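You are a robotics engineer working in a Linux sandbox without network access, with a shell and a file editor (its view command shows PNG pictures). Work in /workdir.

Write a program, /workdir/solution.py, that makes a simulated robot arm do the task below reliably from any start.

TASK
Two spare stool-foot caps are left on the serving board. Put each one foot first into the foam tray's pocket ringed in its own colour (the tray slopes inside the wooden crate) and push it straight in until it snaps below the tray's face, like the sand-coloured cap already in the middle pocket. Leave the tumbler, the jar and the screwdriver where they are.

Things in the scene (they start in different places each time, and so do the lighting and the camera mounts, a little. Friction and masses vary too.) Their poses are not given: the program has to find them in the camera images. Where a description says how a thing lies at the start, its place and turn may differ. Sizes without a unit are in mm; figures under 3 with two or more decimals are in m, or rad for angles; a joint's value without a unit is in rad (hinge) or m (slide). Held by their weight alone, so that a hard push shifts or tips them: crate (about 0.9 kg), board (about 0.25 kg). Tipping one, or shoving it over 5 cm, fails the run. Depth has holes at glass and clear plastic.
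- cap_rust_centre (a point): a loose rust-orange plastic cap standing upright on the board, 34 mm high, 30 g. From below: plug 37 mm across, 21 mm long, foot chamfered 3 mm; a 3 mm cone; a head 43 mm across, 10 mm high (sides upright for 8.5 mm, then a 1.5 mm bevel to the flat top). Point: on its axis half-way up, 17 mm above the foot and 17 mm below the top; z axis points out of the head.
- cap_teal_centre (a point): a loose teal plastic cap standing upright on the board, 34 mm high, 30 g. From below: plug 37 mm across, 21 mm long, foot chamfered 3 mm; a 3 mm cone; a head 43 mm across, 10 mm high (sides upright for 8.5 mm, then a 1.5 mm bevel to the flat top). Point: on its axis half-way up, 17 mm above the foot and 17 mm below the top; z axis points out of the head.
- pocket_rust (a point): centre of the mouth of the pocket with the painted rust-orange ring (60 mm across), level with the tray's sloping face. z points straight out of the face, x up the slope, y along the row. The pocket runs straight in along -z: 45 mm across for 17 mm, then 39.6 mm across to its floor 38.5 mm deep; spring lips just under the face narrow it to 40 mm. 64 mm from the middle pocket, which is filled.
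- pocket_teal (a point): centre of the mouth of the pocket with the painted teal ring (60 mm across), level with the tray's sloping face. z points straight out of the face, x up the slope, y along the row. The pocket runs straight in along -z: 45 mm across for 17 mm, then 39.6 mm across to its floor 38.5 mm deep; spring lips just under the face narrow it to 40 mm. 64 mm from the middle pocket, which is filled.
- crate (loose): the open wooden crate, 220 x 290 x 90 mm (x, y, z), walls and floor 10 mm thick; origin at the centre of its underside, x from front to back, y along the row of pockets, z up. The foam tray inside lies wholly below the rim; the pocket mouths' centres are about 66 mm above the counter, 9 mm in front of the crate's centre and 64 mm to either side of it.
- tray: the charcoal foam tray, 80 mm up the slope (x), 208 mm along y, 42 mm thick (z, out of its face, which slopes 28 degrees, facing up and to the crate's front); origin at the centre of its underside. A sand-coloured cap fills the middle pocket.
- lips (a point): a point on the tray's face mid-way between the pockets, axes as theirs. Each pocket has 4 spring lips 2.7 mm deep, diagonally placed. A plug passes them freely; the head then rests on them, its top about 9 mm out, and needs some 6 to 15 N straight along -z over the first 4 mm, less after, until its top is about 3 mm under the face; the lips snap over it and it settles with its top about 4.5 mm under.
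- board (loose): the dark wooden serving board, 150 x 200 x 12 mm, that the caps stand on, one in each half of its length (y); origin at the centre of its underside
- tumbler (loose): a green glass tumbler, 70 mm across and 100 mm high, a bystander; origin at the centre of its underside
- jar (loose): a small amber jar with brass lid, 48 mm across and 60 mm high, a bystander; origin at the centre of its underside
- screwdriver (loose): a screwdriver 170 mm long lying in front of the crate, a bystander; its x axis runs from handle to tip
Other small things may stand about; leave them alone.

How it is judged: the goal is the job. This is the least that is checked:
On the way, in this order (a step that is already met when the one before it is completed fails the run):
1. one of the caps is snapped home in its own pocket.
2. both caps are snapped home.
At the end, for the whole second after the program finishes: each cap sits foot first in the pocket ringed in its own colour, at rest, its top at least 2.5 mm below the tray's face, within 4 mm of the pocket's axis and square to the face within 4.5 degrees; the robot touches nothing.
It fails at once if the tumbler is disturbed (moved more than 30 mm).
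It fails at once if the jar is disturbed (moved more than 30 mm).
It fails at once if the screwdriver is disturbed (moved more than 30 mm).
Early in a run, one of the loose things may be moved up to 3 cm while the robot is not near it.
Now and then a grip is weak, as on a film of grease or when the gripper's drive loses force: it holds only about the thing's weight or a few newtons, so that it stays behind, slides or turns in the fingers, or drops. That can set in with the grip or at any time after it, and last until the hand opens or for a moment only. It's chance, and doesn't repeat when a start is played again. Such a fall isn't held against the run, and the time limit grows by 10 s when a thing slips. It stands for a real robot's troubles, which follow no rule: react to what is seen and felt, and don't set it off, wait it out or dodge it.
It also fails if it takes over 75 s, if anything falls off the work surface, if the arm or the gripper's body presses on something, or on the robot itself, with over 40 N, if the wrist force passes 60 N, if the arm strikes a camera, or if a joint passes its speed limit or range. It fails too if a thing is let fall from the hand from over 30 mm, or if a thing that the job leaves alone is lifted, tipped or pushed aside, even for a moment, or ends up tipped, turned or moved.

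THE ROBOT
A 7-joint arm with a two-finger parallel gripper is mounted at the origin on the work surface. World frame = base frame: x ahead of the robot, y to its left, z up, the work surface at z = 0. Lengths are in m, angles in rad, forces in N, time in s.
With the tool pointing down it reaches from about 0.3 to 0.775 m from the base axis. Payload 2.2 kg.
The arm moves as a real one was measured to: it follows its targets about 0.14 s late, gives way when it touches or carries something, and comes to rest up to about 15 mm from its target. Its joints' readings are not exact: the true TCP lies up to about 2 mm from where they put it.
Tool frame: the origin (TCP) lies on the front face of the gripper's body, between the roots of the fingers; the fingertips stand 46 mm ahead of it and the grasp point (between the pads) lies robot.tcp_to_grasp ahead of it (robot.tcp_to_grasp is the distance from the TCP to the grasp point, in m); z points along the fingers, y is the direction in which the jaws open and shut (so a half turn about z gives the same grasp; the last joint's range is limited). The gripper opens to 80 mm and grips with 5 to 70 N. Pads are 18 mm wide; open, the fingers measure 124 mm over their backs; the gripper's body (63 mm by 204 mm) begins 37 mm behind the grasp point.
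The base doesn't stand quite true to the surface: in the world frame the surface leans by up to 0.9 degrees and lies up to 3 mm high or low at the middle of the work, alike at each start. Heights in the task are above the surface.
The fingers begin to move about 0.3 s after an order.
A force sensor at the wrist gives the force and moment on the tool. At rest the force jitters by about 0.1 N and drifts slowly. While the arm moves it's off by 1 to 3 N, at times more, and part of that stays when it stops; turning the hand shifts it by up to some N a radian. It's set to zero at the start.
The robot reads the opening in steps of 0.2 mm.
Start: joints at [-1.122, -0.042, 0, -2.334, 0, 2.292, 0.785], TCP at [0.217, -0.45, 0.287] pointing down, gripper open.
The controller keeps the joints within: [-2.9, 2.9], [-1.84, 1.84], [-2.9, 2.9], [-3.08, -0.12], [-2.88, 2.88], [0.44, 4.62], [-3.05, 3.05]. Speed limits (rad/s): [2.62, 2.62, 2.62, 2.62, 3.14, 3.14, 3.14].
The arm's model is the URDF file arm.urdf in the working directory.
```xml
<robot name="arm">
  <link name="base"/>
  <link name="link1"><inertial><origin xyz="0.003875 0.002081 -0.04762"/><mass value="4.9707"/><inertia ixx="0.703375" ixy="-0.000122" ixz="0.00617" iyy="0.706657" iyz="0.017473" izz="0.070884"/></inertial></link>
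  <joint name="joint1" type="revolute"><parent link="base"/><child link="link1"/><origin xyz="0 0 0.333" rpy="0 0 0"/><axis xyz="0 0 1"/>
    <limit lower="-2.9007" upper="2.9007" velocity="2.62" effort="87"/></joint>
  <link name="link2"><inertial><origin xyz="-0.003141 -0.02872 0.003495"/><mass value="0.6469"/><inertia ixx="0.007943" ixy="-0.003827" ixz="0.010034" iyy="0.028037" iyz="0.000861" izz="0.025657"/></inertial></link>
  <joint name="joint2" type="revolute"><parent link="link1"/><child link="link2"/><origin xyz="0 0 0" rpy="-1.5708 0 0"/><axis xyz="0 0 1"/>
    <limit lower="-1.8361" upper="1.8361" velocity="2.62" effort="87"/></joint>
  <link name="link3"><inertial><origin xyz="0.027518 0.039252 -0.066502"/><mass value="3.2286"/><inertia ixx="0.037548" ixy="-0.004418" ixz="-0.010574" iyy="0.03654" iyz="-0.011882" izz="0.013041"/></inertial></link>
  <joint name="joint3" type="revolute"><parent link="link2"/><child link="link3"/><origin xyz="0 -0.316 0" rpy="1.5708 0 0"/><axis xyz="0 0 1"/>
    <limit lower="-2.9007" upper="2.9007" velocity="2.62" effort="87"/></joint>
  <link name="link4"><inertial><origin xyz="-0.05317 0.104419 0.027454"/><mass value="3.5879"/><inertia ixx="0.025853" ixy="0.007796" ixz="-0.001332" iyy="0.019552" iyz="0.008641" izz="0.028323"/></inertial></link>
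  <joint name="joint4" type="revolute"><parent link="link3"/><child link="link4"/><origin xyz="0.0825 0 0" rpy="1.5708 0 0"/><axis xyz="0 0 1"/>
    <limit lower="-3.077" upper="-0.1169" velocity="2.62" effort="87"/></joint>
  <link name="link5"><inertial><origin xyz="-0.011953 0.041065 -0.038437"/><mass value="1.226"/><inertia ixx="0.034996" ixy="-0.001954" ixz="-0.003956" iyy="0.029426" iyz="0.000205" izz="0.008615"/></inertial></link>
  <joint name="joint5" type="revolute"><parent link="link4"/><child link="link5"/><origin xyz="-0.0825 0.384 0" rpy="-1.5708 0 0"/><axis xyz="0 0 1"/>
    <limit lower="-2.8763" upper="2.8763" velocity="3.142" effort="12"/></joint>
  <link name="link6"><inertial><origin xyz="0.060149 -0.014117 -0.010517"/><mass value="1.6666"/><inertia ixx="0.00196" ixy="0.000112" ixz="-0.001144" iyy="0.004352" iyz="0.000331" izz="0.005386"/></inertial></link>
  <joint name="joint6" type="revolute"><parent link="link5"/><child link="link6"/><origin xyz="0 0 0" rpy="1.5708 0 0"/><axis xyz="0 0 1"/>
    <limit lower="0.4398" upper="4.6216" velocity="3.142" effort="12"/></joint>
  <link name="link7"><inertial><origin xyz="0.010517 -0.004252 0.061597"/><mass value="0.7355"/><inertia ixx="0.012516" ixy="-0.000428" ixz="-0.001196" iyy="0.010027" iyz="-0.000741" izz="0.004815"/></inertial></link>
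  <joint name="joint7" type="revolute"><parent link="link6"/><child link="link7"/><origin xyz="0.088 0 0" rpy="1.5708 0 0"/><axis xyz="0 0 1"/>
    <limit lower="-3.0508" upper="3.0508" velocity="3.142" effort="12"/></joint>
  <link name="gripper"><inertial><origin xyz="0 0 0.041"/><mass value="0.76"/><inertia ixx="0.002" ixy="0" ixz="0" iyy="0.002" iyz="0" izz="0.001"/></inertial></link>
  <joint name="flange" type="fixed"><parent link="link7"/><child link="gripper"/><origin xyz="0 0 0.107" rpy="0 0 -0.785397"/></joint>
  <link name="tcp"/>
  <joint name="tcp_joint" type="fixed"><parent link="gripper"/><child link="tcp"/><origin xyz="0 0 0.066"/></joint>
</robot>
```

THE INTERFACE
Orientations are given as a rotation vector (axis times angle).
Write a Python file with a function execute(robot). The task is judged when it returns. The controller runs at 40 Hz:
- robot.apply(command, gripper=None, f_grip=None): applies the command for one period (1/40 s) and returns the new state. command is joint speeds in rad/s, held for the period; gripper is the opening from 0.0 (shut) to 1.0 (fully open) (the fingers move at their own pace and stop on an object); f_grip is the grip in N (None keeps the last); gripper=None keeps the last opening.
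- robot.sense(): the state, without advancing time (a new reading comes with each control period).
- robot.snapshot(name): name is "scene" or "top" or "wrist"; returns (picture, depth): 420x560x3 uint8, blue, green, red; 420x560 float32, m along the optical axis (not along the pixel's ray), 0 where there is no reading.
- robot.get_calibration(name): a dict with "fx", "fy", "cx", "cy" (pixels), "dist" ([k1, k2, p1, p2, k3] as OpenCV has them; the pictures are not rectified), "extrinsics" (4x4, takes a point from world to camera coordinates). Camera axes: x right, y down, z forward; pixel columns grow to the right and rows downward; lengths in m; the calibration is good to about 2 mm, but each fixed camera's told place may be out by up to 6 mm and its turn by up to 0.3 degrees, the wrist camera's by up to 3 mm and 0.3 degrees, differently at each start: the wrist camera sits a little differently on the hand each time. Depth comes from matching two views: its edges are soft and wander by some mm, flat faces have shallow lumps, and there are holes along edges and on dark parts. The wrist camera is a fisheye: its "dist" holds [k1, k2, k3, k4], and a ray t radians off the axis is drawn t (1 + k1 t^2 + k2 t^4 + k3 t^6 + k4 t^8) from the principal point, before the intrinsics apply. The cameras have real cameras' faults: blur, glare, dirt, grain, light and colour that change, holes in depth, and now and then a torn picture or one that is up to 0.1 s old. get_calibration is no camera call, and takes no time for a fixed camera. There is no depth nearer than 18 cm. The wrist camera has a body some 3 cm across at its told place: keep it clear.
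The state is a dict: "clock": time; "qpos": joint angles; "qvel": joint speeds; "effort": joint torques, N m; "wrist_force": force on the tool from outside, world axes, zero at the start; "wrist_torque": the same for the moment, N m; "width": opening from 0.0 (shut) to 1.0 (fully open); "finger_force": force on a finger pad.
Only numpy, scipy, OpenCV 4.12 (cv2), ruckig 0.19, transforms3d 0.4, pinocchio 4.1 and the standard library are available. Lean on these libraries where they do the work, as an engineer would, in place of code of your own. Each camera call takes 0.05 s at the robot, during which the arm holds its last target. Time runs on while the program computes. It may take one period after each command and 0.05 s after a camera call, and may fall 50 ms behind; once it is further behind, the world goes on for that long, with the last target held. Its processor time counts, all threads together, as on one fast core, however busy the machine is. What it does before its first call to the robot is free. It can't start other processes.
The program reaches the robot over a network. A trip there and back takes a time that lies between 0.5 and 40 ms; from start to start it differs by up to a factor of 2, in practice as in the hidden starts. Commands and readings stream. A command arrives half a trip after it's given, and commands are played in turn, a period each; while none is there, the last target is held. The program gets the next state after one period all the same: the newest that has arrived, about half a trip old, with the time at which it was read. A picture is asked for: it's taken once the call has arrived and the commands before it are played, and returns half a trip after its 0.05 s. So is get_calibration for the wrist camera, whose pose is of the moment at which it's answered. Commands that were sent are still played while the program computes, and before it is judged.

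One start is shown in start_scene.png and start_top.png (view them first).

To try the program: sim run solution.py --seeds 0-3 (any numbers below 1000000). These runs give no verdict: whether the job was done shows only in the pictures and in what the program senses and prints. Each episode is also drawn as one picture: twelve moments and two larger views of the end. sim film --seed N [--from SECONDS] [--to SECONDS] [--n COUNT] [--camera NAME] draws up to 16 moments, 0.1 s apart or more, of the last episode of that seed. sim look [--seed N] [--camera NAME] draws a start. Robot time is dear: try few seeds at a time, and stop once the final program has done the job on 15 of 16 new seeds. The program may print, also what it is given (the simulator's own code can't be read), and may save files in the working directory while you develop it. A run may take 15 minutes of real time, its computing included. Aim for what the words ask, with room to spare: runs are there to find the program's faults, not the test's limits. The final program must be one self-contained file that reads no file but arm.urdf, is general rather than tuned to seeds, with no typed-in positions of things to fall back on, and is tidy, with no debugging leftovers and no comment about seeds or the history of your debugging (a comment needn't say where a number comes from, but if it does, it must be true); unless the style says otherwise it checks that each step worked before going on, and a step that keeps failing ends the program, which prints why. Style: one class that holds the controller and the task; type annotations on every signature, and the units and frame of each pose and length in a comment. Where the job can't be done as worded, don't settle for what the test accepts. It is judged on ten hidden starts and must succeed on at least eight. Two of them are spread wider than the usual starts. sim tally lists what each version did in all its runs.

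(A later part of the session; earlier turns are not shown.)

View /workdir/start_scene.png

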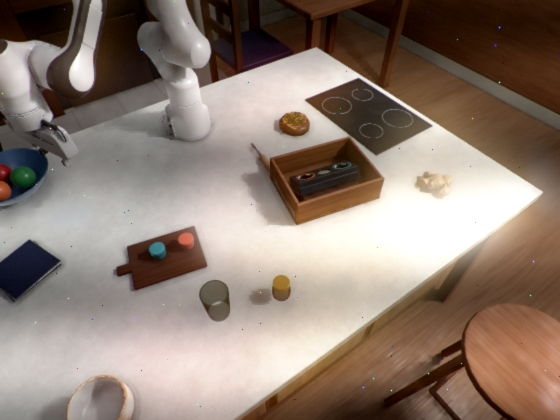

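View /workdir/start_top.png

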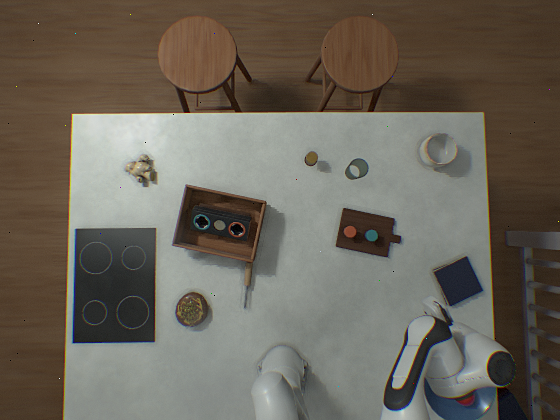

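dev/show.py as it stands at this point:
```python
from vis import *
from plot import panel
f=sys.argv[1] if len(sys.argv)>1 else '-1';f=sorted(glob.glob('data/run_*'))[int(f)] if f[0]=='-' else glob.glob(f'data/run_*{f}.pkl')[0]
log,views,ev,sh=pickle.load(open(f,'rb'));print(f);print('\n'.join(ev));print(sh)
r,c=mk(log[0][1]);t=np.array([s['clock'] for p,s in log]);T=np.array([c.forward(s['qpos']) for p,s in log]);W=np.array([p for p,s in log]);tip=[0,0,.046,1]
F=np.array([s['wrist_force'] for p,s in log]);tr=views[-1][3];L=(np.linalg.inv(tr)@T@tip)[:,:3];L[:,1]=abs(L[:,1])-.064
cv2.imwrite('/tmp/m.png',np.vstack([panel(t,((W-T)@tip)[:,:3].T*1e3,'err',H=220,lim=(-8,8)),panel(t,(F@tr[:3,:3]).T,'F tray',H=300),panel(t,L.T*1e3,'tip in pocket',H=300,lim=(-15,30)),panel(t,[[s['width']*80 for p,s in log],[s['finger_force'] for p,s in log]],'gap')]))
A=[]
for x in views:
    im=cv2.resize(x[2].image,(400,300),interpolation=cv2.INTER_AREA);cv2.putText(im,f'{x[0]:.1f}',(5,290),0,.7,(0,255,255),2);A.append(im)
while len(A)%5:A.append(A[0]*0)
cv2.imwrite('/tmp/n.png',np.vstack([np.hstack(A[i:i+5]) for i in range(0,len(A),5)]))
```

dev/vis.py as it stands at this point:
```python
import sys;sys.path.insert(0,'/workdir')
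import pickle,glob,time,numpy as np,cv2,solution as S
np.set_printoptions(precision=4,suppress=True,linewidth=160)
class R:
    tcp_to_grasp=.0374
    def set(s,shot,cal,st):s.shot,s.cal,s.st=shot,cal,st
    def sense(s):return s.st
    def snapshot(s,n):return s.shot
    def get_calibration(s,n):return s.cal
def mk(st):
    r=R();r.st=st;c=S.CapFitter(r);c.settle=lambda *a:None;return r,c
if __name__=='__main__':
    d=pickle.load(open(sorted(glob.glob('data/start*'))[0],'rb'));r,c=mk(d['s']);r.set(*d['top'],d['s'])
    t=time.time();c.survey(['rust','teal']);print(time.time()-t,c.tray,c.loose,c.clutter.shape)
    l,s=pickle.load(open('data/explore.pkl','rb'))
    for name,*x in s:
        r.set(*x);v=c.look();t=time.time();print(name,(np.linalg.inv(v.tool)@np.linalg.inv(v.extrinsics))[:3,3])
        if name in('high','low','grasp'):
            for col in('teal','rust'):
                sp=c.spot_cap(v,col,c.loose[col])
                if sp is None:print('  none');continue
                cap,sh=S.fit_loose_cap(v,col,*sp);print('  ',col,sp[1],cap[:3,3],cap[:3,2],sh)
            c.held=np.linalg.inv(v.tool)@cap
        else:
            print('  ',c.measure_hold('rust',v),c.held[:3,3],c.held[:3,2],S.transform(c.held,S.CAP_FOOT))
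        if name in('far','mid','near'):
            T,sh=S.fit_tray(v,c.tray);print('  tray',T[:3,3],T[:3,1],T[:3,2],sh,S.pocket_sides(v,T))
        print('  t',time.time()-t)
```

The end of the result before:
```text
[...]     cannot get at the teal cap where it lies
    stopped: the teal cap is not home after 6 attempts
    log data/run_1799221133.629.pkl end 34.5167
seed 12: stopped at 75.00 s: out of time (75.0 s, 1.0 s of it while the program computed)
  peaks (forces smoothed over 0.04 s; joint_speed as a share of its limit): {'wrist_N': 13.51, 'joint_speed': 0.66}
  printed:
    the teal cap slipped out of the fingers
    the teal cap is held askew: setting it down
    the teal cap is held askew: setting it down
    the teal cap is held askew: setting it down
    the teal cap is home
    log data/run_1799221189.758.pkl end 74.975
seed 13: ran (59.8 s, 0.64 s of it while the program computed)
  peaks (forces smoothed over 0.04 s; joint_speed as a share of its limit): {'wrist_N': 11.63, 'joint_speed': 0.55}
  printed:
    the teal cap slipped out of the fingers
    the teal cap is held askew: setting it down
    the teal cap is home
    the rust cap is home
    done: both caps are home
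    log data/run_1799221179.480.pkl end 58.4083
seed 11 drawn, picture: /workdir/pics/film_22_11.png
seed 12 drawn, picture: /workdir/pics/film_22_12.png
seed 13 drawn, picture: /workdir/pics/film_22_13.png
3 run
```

```bash
cd /workdir; for i in 3 1; do python3 dev/show.py -$i | grep -v '^\[' | head -32| cut -c1-200; cp /tmp/n.png /tmp/n$i.png; done; python3 -c "
import cv2,numpy as np
cv2.imwrite('/tmp/m.png',np.vstack([cv2.imread('/tmp/n3.png')[:900],cv2.imread('/tmp/n1.png')[:1200]]))"
```

View /tmp/m.png

```text
data/run_1799221133.629.pkl
0.2 survey ([668.3, 98.0, 64.5], -14.3, {'rust': [440.4, -441.3, 33.3], 'teal': [447.7, -354.6, 33.7]})
1.7 locate_cap ([449.1, -350.3, 45.2], [-1.9, 1.2, 1000.0])
4.9 slide (False, 'tip in tray', [-99.0, -493.3, 22.6], 'left', [-0.2, 0.1, 0.1])
6.3 measure_hold (True, [0.2, 0.3, 36.4], [10.3, 0.3], 41.5, 0.98)
10.3 survey ([659.5, 123.7, 64.4], -14.1, {'teal': [557.6, -487.7, 15.9], 'rust': [440.4, -441.3, 33.3]})
12.8 locate_cap ([541.0, -483.9, 24.2], [-971.4, -159.8, 175.4])
14.9 locate_cap ([443.9, -431.2, 46.7], [1.4, 4.0, 1000.0])
17.5 slide (False, 'tip in tray', [-77.2, -590.8, 12.0], 'left', [-0.3, -0.1, 0.1])
18.9 measure_hold (True, [-0.3, 0.4, 36.6], [3.1, -0.8], 41.5, 0.98)
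21.9 locate_tray (True, [663.4, 126.1, 60.6], 1.0)
21.9 measure_hold (True, [-0.6, 0.4, 36.9], [-2.9, -0.8], 41.5, 0.95)
24.3 slide (False, 'tip in tray', [0.5, -63.6, 2.7], 'left', [-0.2, 0.1, 0.3])
25.9 locate_tray (True, [663.4, 126.2, 60.9], 0.99)
25.9 measure_depth -0.011286373507975662
28.7 press (True, [0.7, 0.2, -4.5])
29.8 locate_tray (True, [664.7, 126.3, 62.4], 1.0)
29.8 measure_depth 0.004568452144786833
32.5 locate_cap ([540.9, -484.0, 23.8], [-973.1, -154.8, 170.4])
33.1 locate_cap ([540.9, -483.9, 23.6], [-973.1, -154.9, 170.7])
33.7 locate_cap ([540.9, -483.8, 23.7], [-973.1, -152.3, 172.6])
34.2 locate_cap ([540.9, -483.8, 23.7], [-973.1, -151.9, 173.4])
data/run_1799221189.758.pkl
0.2 survey ([516.2, 231.9, 63.8], 10.7, {'rust': [545.8, -177.1, 27.9], 'teal': [503.6, -101.5, 24.7]})
2.2 locate_cap ([501.8, -102.5, 45.4], [-1.1, -4.1, 1000.0])
4.8 slide (False, 'tip in tray', [-78.3, -326.1, 11.8], 'left', [-0.3, 0.1, 0.1])
6.3 measure_hold (True, [-0.4, -0.4, 36.6], [1.7, -2.0], 41.5, 1.0)
10.8 survey ([503.0, 241.9, 63.7], 10.5, {'teal': [575.4, -144.4, 28.7], 'rust': [545.8, -177.1, 27.9]})
12.8 locate_cap ([573.6, -149.3, 10.6], [-2.6, -0.2, -1000.0])
17.5 slide (False, 'tip in tray', [-20.7, -403.1, -28.8], 'left', [-0.1, 0.2, 0.2])
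18.9 measure_hold (True, [-18.2, -0.6, 54.5], [-773.5, -0.5], 35.9, 0.9)
24.2 slide (True, 'tip in tray', [-68.6, -335.6, -2.0], 'left', [-0.2, 0.3, -5.5])
27.1 locate_cap ([497.2, -114.5, 35.0], [-499.3, -856.7, 129.2])
31.7 slide (False, 'tip in tray', [-76.3, -345.7, -1.0], 'left', [-0.3, 0.2, 0.1])
33.1 measure_hold (True, [-4.4, -0.3, 36.6], [-903.0, 1.4], 41.5, 0.92)
35.6 slide (True, 'tip in tray', [-78.0, -336.1, 0.3], 'left', [-0.6, 0.2, -4.9])
39.2 locate_cap ([493.9, -99.5, 35.3], [-953.7, 265.4, 141.6])
43.8 slide (False, 'tip in tray', [-71.7, -338.1, -1.8], 'left', [-0.4, -0.1, 0.1])
45.2 measure_hold (True, [-2.7, -0.2, 34.3], [-545.7, 1.2], 41.5, 0.98)
49.6 slide (True, 'tip in tray', [-68.8, -342.6, 5.4], 'left', [-0.5, 0.1, -5.8])
52.6 locate_cap ([503.1, -101.0, 45.3], [2.3, -2.0, 1000.0])
55.3 slide (False, 'tip in tray', [-67.0, -337.2, 5.5], 'left', [-0.2, 0.1, 0.1])
56.7 measure_hold (True, [-0.5, -0.4, 36.5], [-4.8, -0.8], 41.5, 0.93)
59.4 locate_tray (True, [499.8, 242.4, 65.0], 0.98)
59.4 measure_hold (True, [-0.5, -0.4, 36.7], [-5.9, -1.2], 41.5, 1.0)
61.9 slide (False, 'tip in tray', [0.3, 63.7, 2.7], 'left', [-0.2, -0.0, 0.2])
63.3 locate_tray (True, [499.8, 242.4, 65.0], 0.99)
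63.3 measure_depth -0.011412328395831341
66.4 press (True, [1.3, 0.2, -8.9])
67.5 locate_tray (True, [502.7, 243.9, 65.3], 1.0)
67.5 measure_depth 0.004714953625718396
70.1 locate_cap ([542.8, -178.6, 46.7], [2.1, -1.0, 1000.0])
72.7 slide (False, 'tip in tray', [-41.5, -423.5, -11.0], 'left', [-0.3, 0.1, 0.0])
74.1 measure_hold (True, [-0.5, -0.5, 37.1], [2.9, -0.1], 41.5, 0.93)
```

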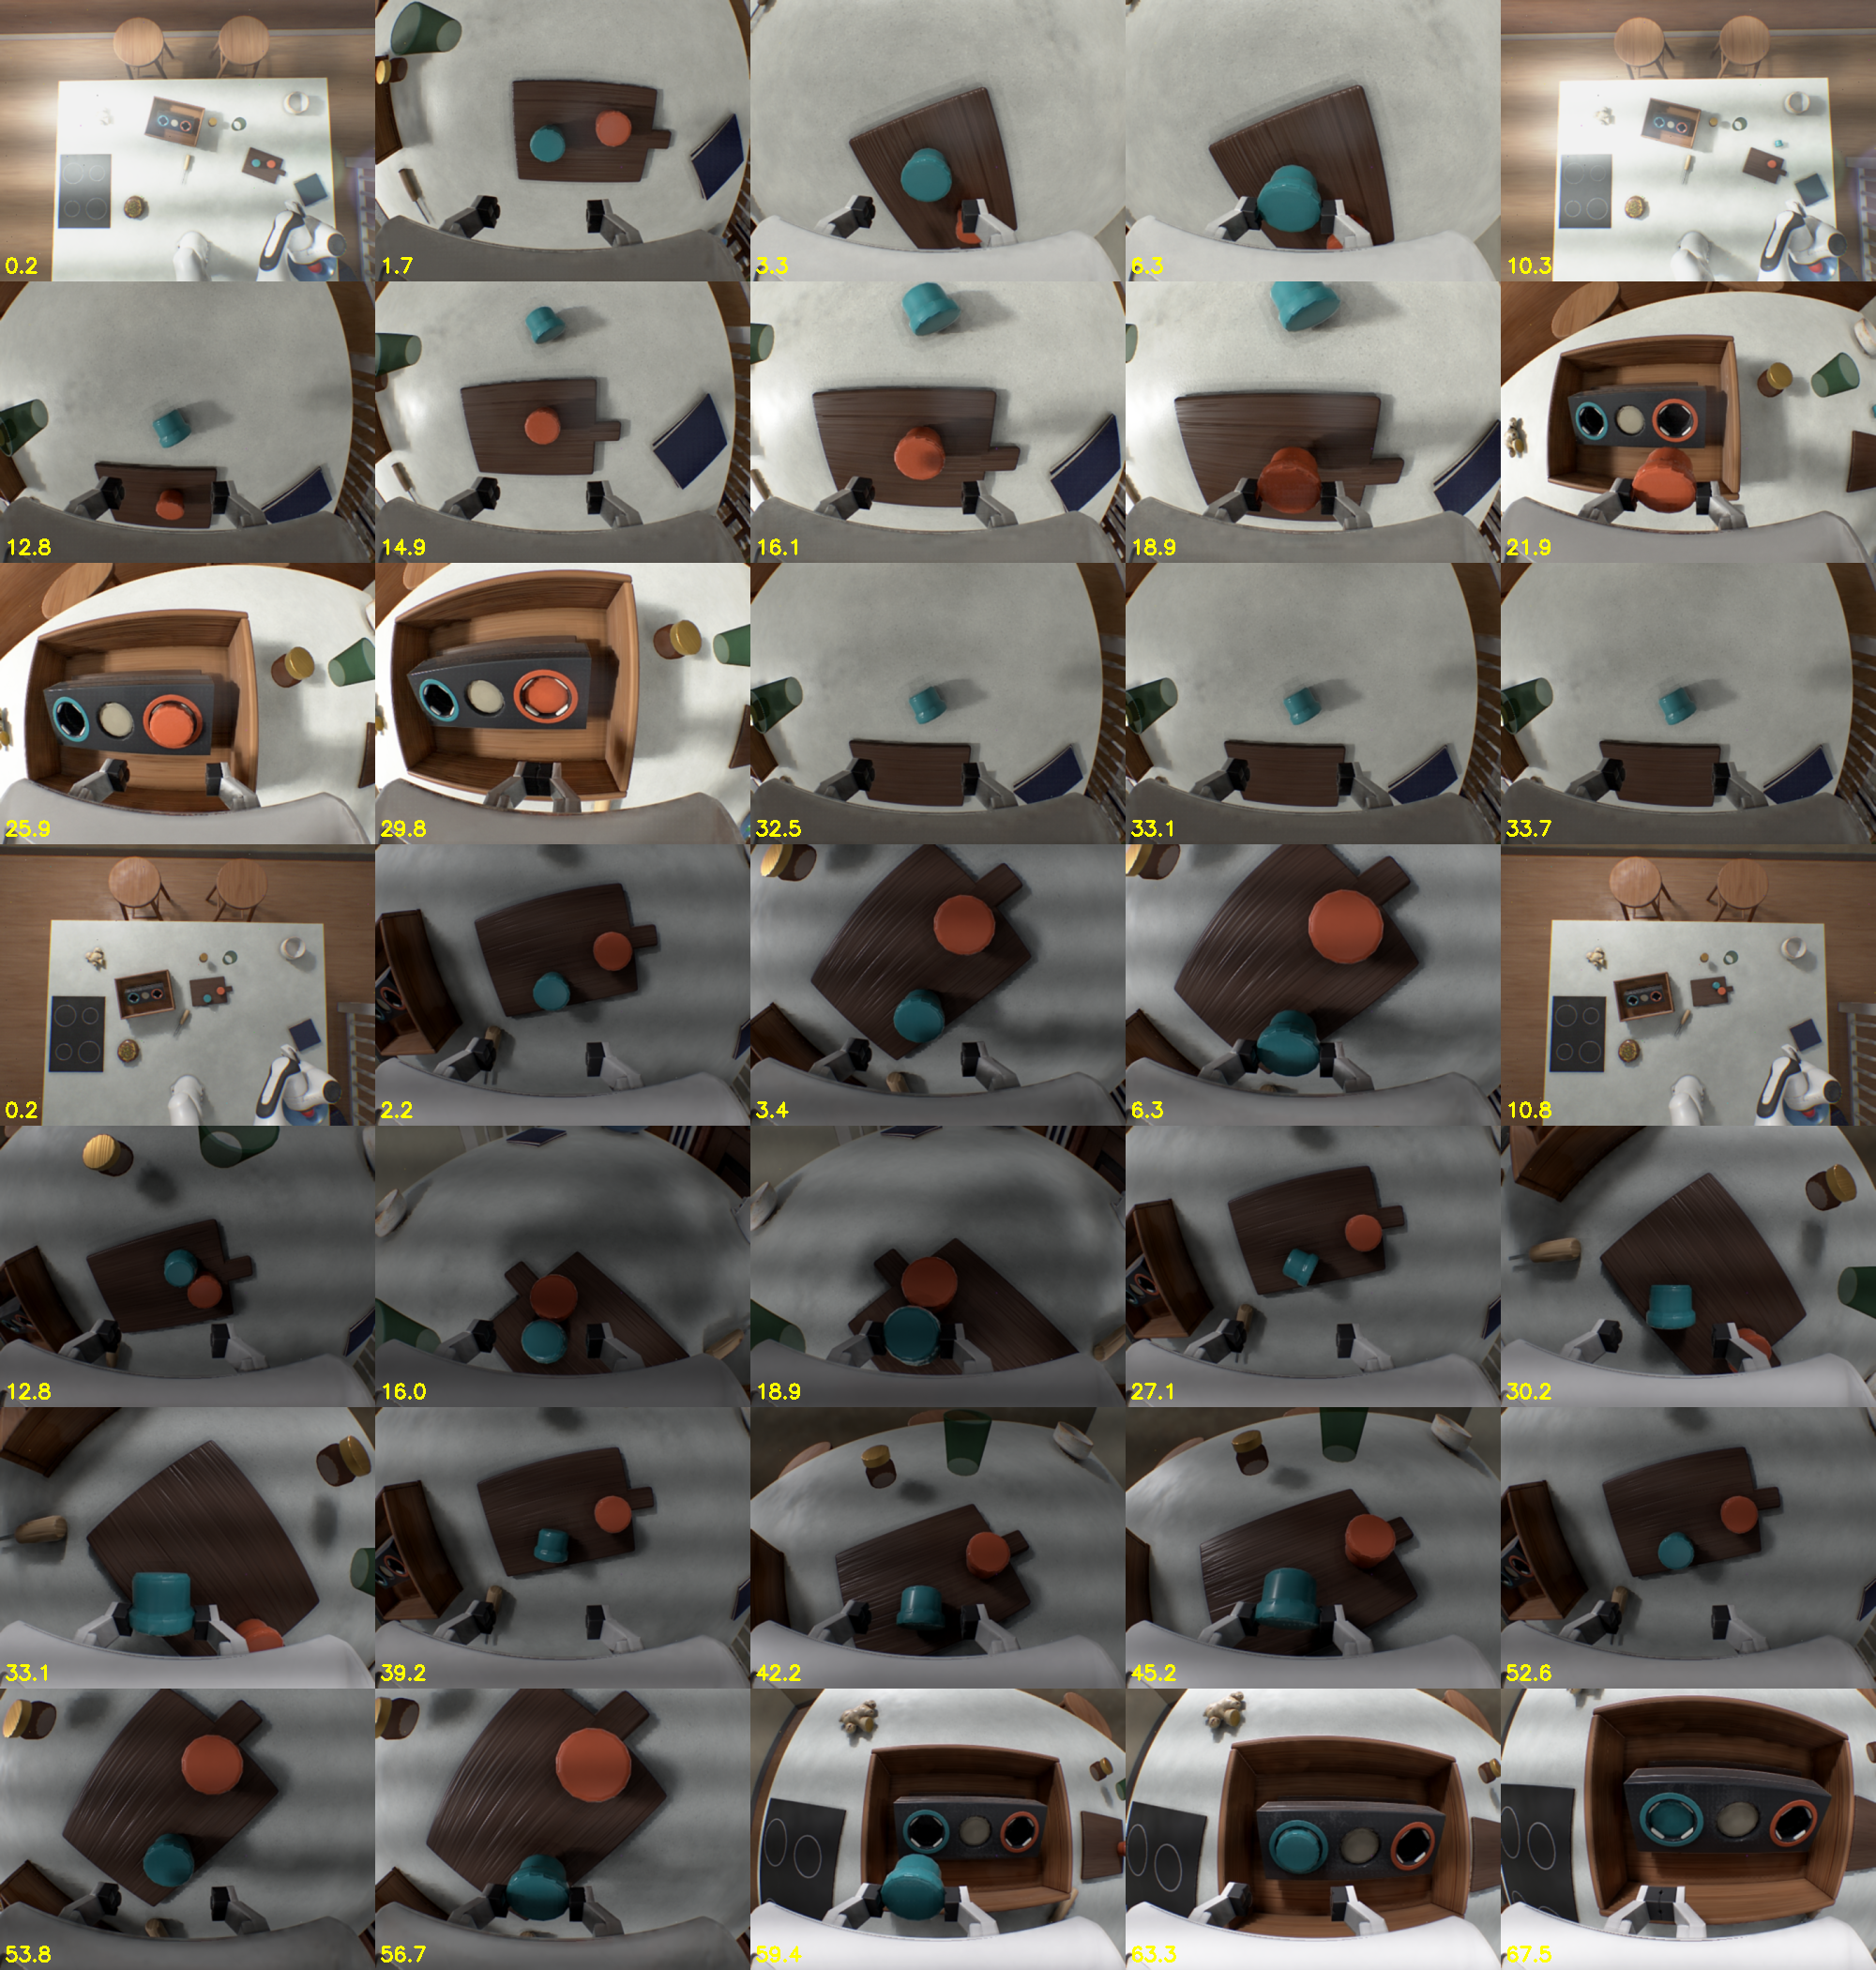

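```bash
cd /workdir; cat > dev/l.py <<'E'
from vis import *
log,views,ev,sh=pickle.load(open('data/run_1799221133.629.pkl','rb'))
for x in views:x[2].image=np.float32(x[2].image)
r,c=mk(log[0][1]);c.look=lambda *a:views[0][2];c.survey(['rust','teal']);c.look=lambda *a:views[4][2];c.survey(['teal'])
v=views[5][2];q=[s for p,s in log if s['clock']<views[5][0]][-1]['qpos'];c.wanted=[(q,q*0)]*2
cap,s=S.fit_loose_cap(v,'teal',*next(c.spot_caps(v,'teal')));d=np.linalg.norm(c.clutter-cap[:3,3],axis=1);print(c.clutter[d<.12][:20],c.height(cap[:3,3]))
r0=c.route
def rt(*a):
    x=r0(*a);print('route',a[0][:3,2],x is not None);return x
c.route=rt;print(c.plan_grasp('teal',cap))
v=views[4][2];cm=cv2.applyColorMap(np.uint8(np.clip((v.depth-1.05)/.2,0,1)*255),2);cm[v.depth==0]=0;cv2.imwrite('/tmp/m.png',np.hstack([np.uint8(v.image),cm]))
E
python3 dev/l.py
```

View /tmp/m.png

```text
[[ 0.6077 -0.4351  0.0342]
 [ 0.6077 -0.4427  0.0343]
 [ 0.6076 -0.4502  0.0344]
 [ 0.6039 -0.4312  0.0342]
 [ 0.6039 -0.4387  0.0343]
 [ 0.6038 -0.4463  0.0344]
 [ 0.6038 -0.4539  0.0344]
 [ 0.6002 -0.4311  0.0342]
 [ 0.6001 -0.4386  0.0343]
 [ 0.6001 -0.4462  0.0344]
 [ 0.6    -0.4537  0.0345]
 [ 0.6    -0.4613  0.0345]
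 [ 0.5963 -0.4347  0.0343]
 [ 0.5963 -0.4423  0.0344]
 [ 0.5962 -0.4498  0.0344]
 [ 0.5962 -0.4574  0.0345]
 [ 0.5961 -0.465   0.0346]
 [ 0.5926 -0.4346  0.0343]
 [ 0.5925 -0.4421  0.0344]
 [ 0.5925 -0.4497  0.0345]] 0.019055039006313536
None
```

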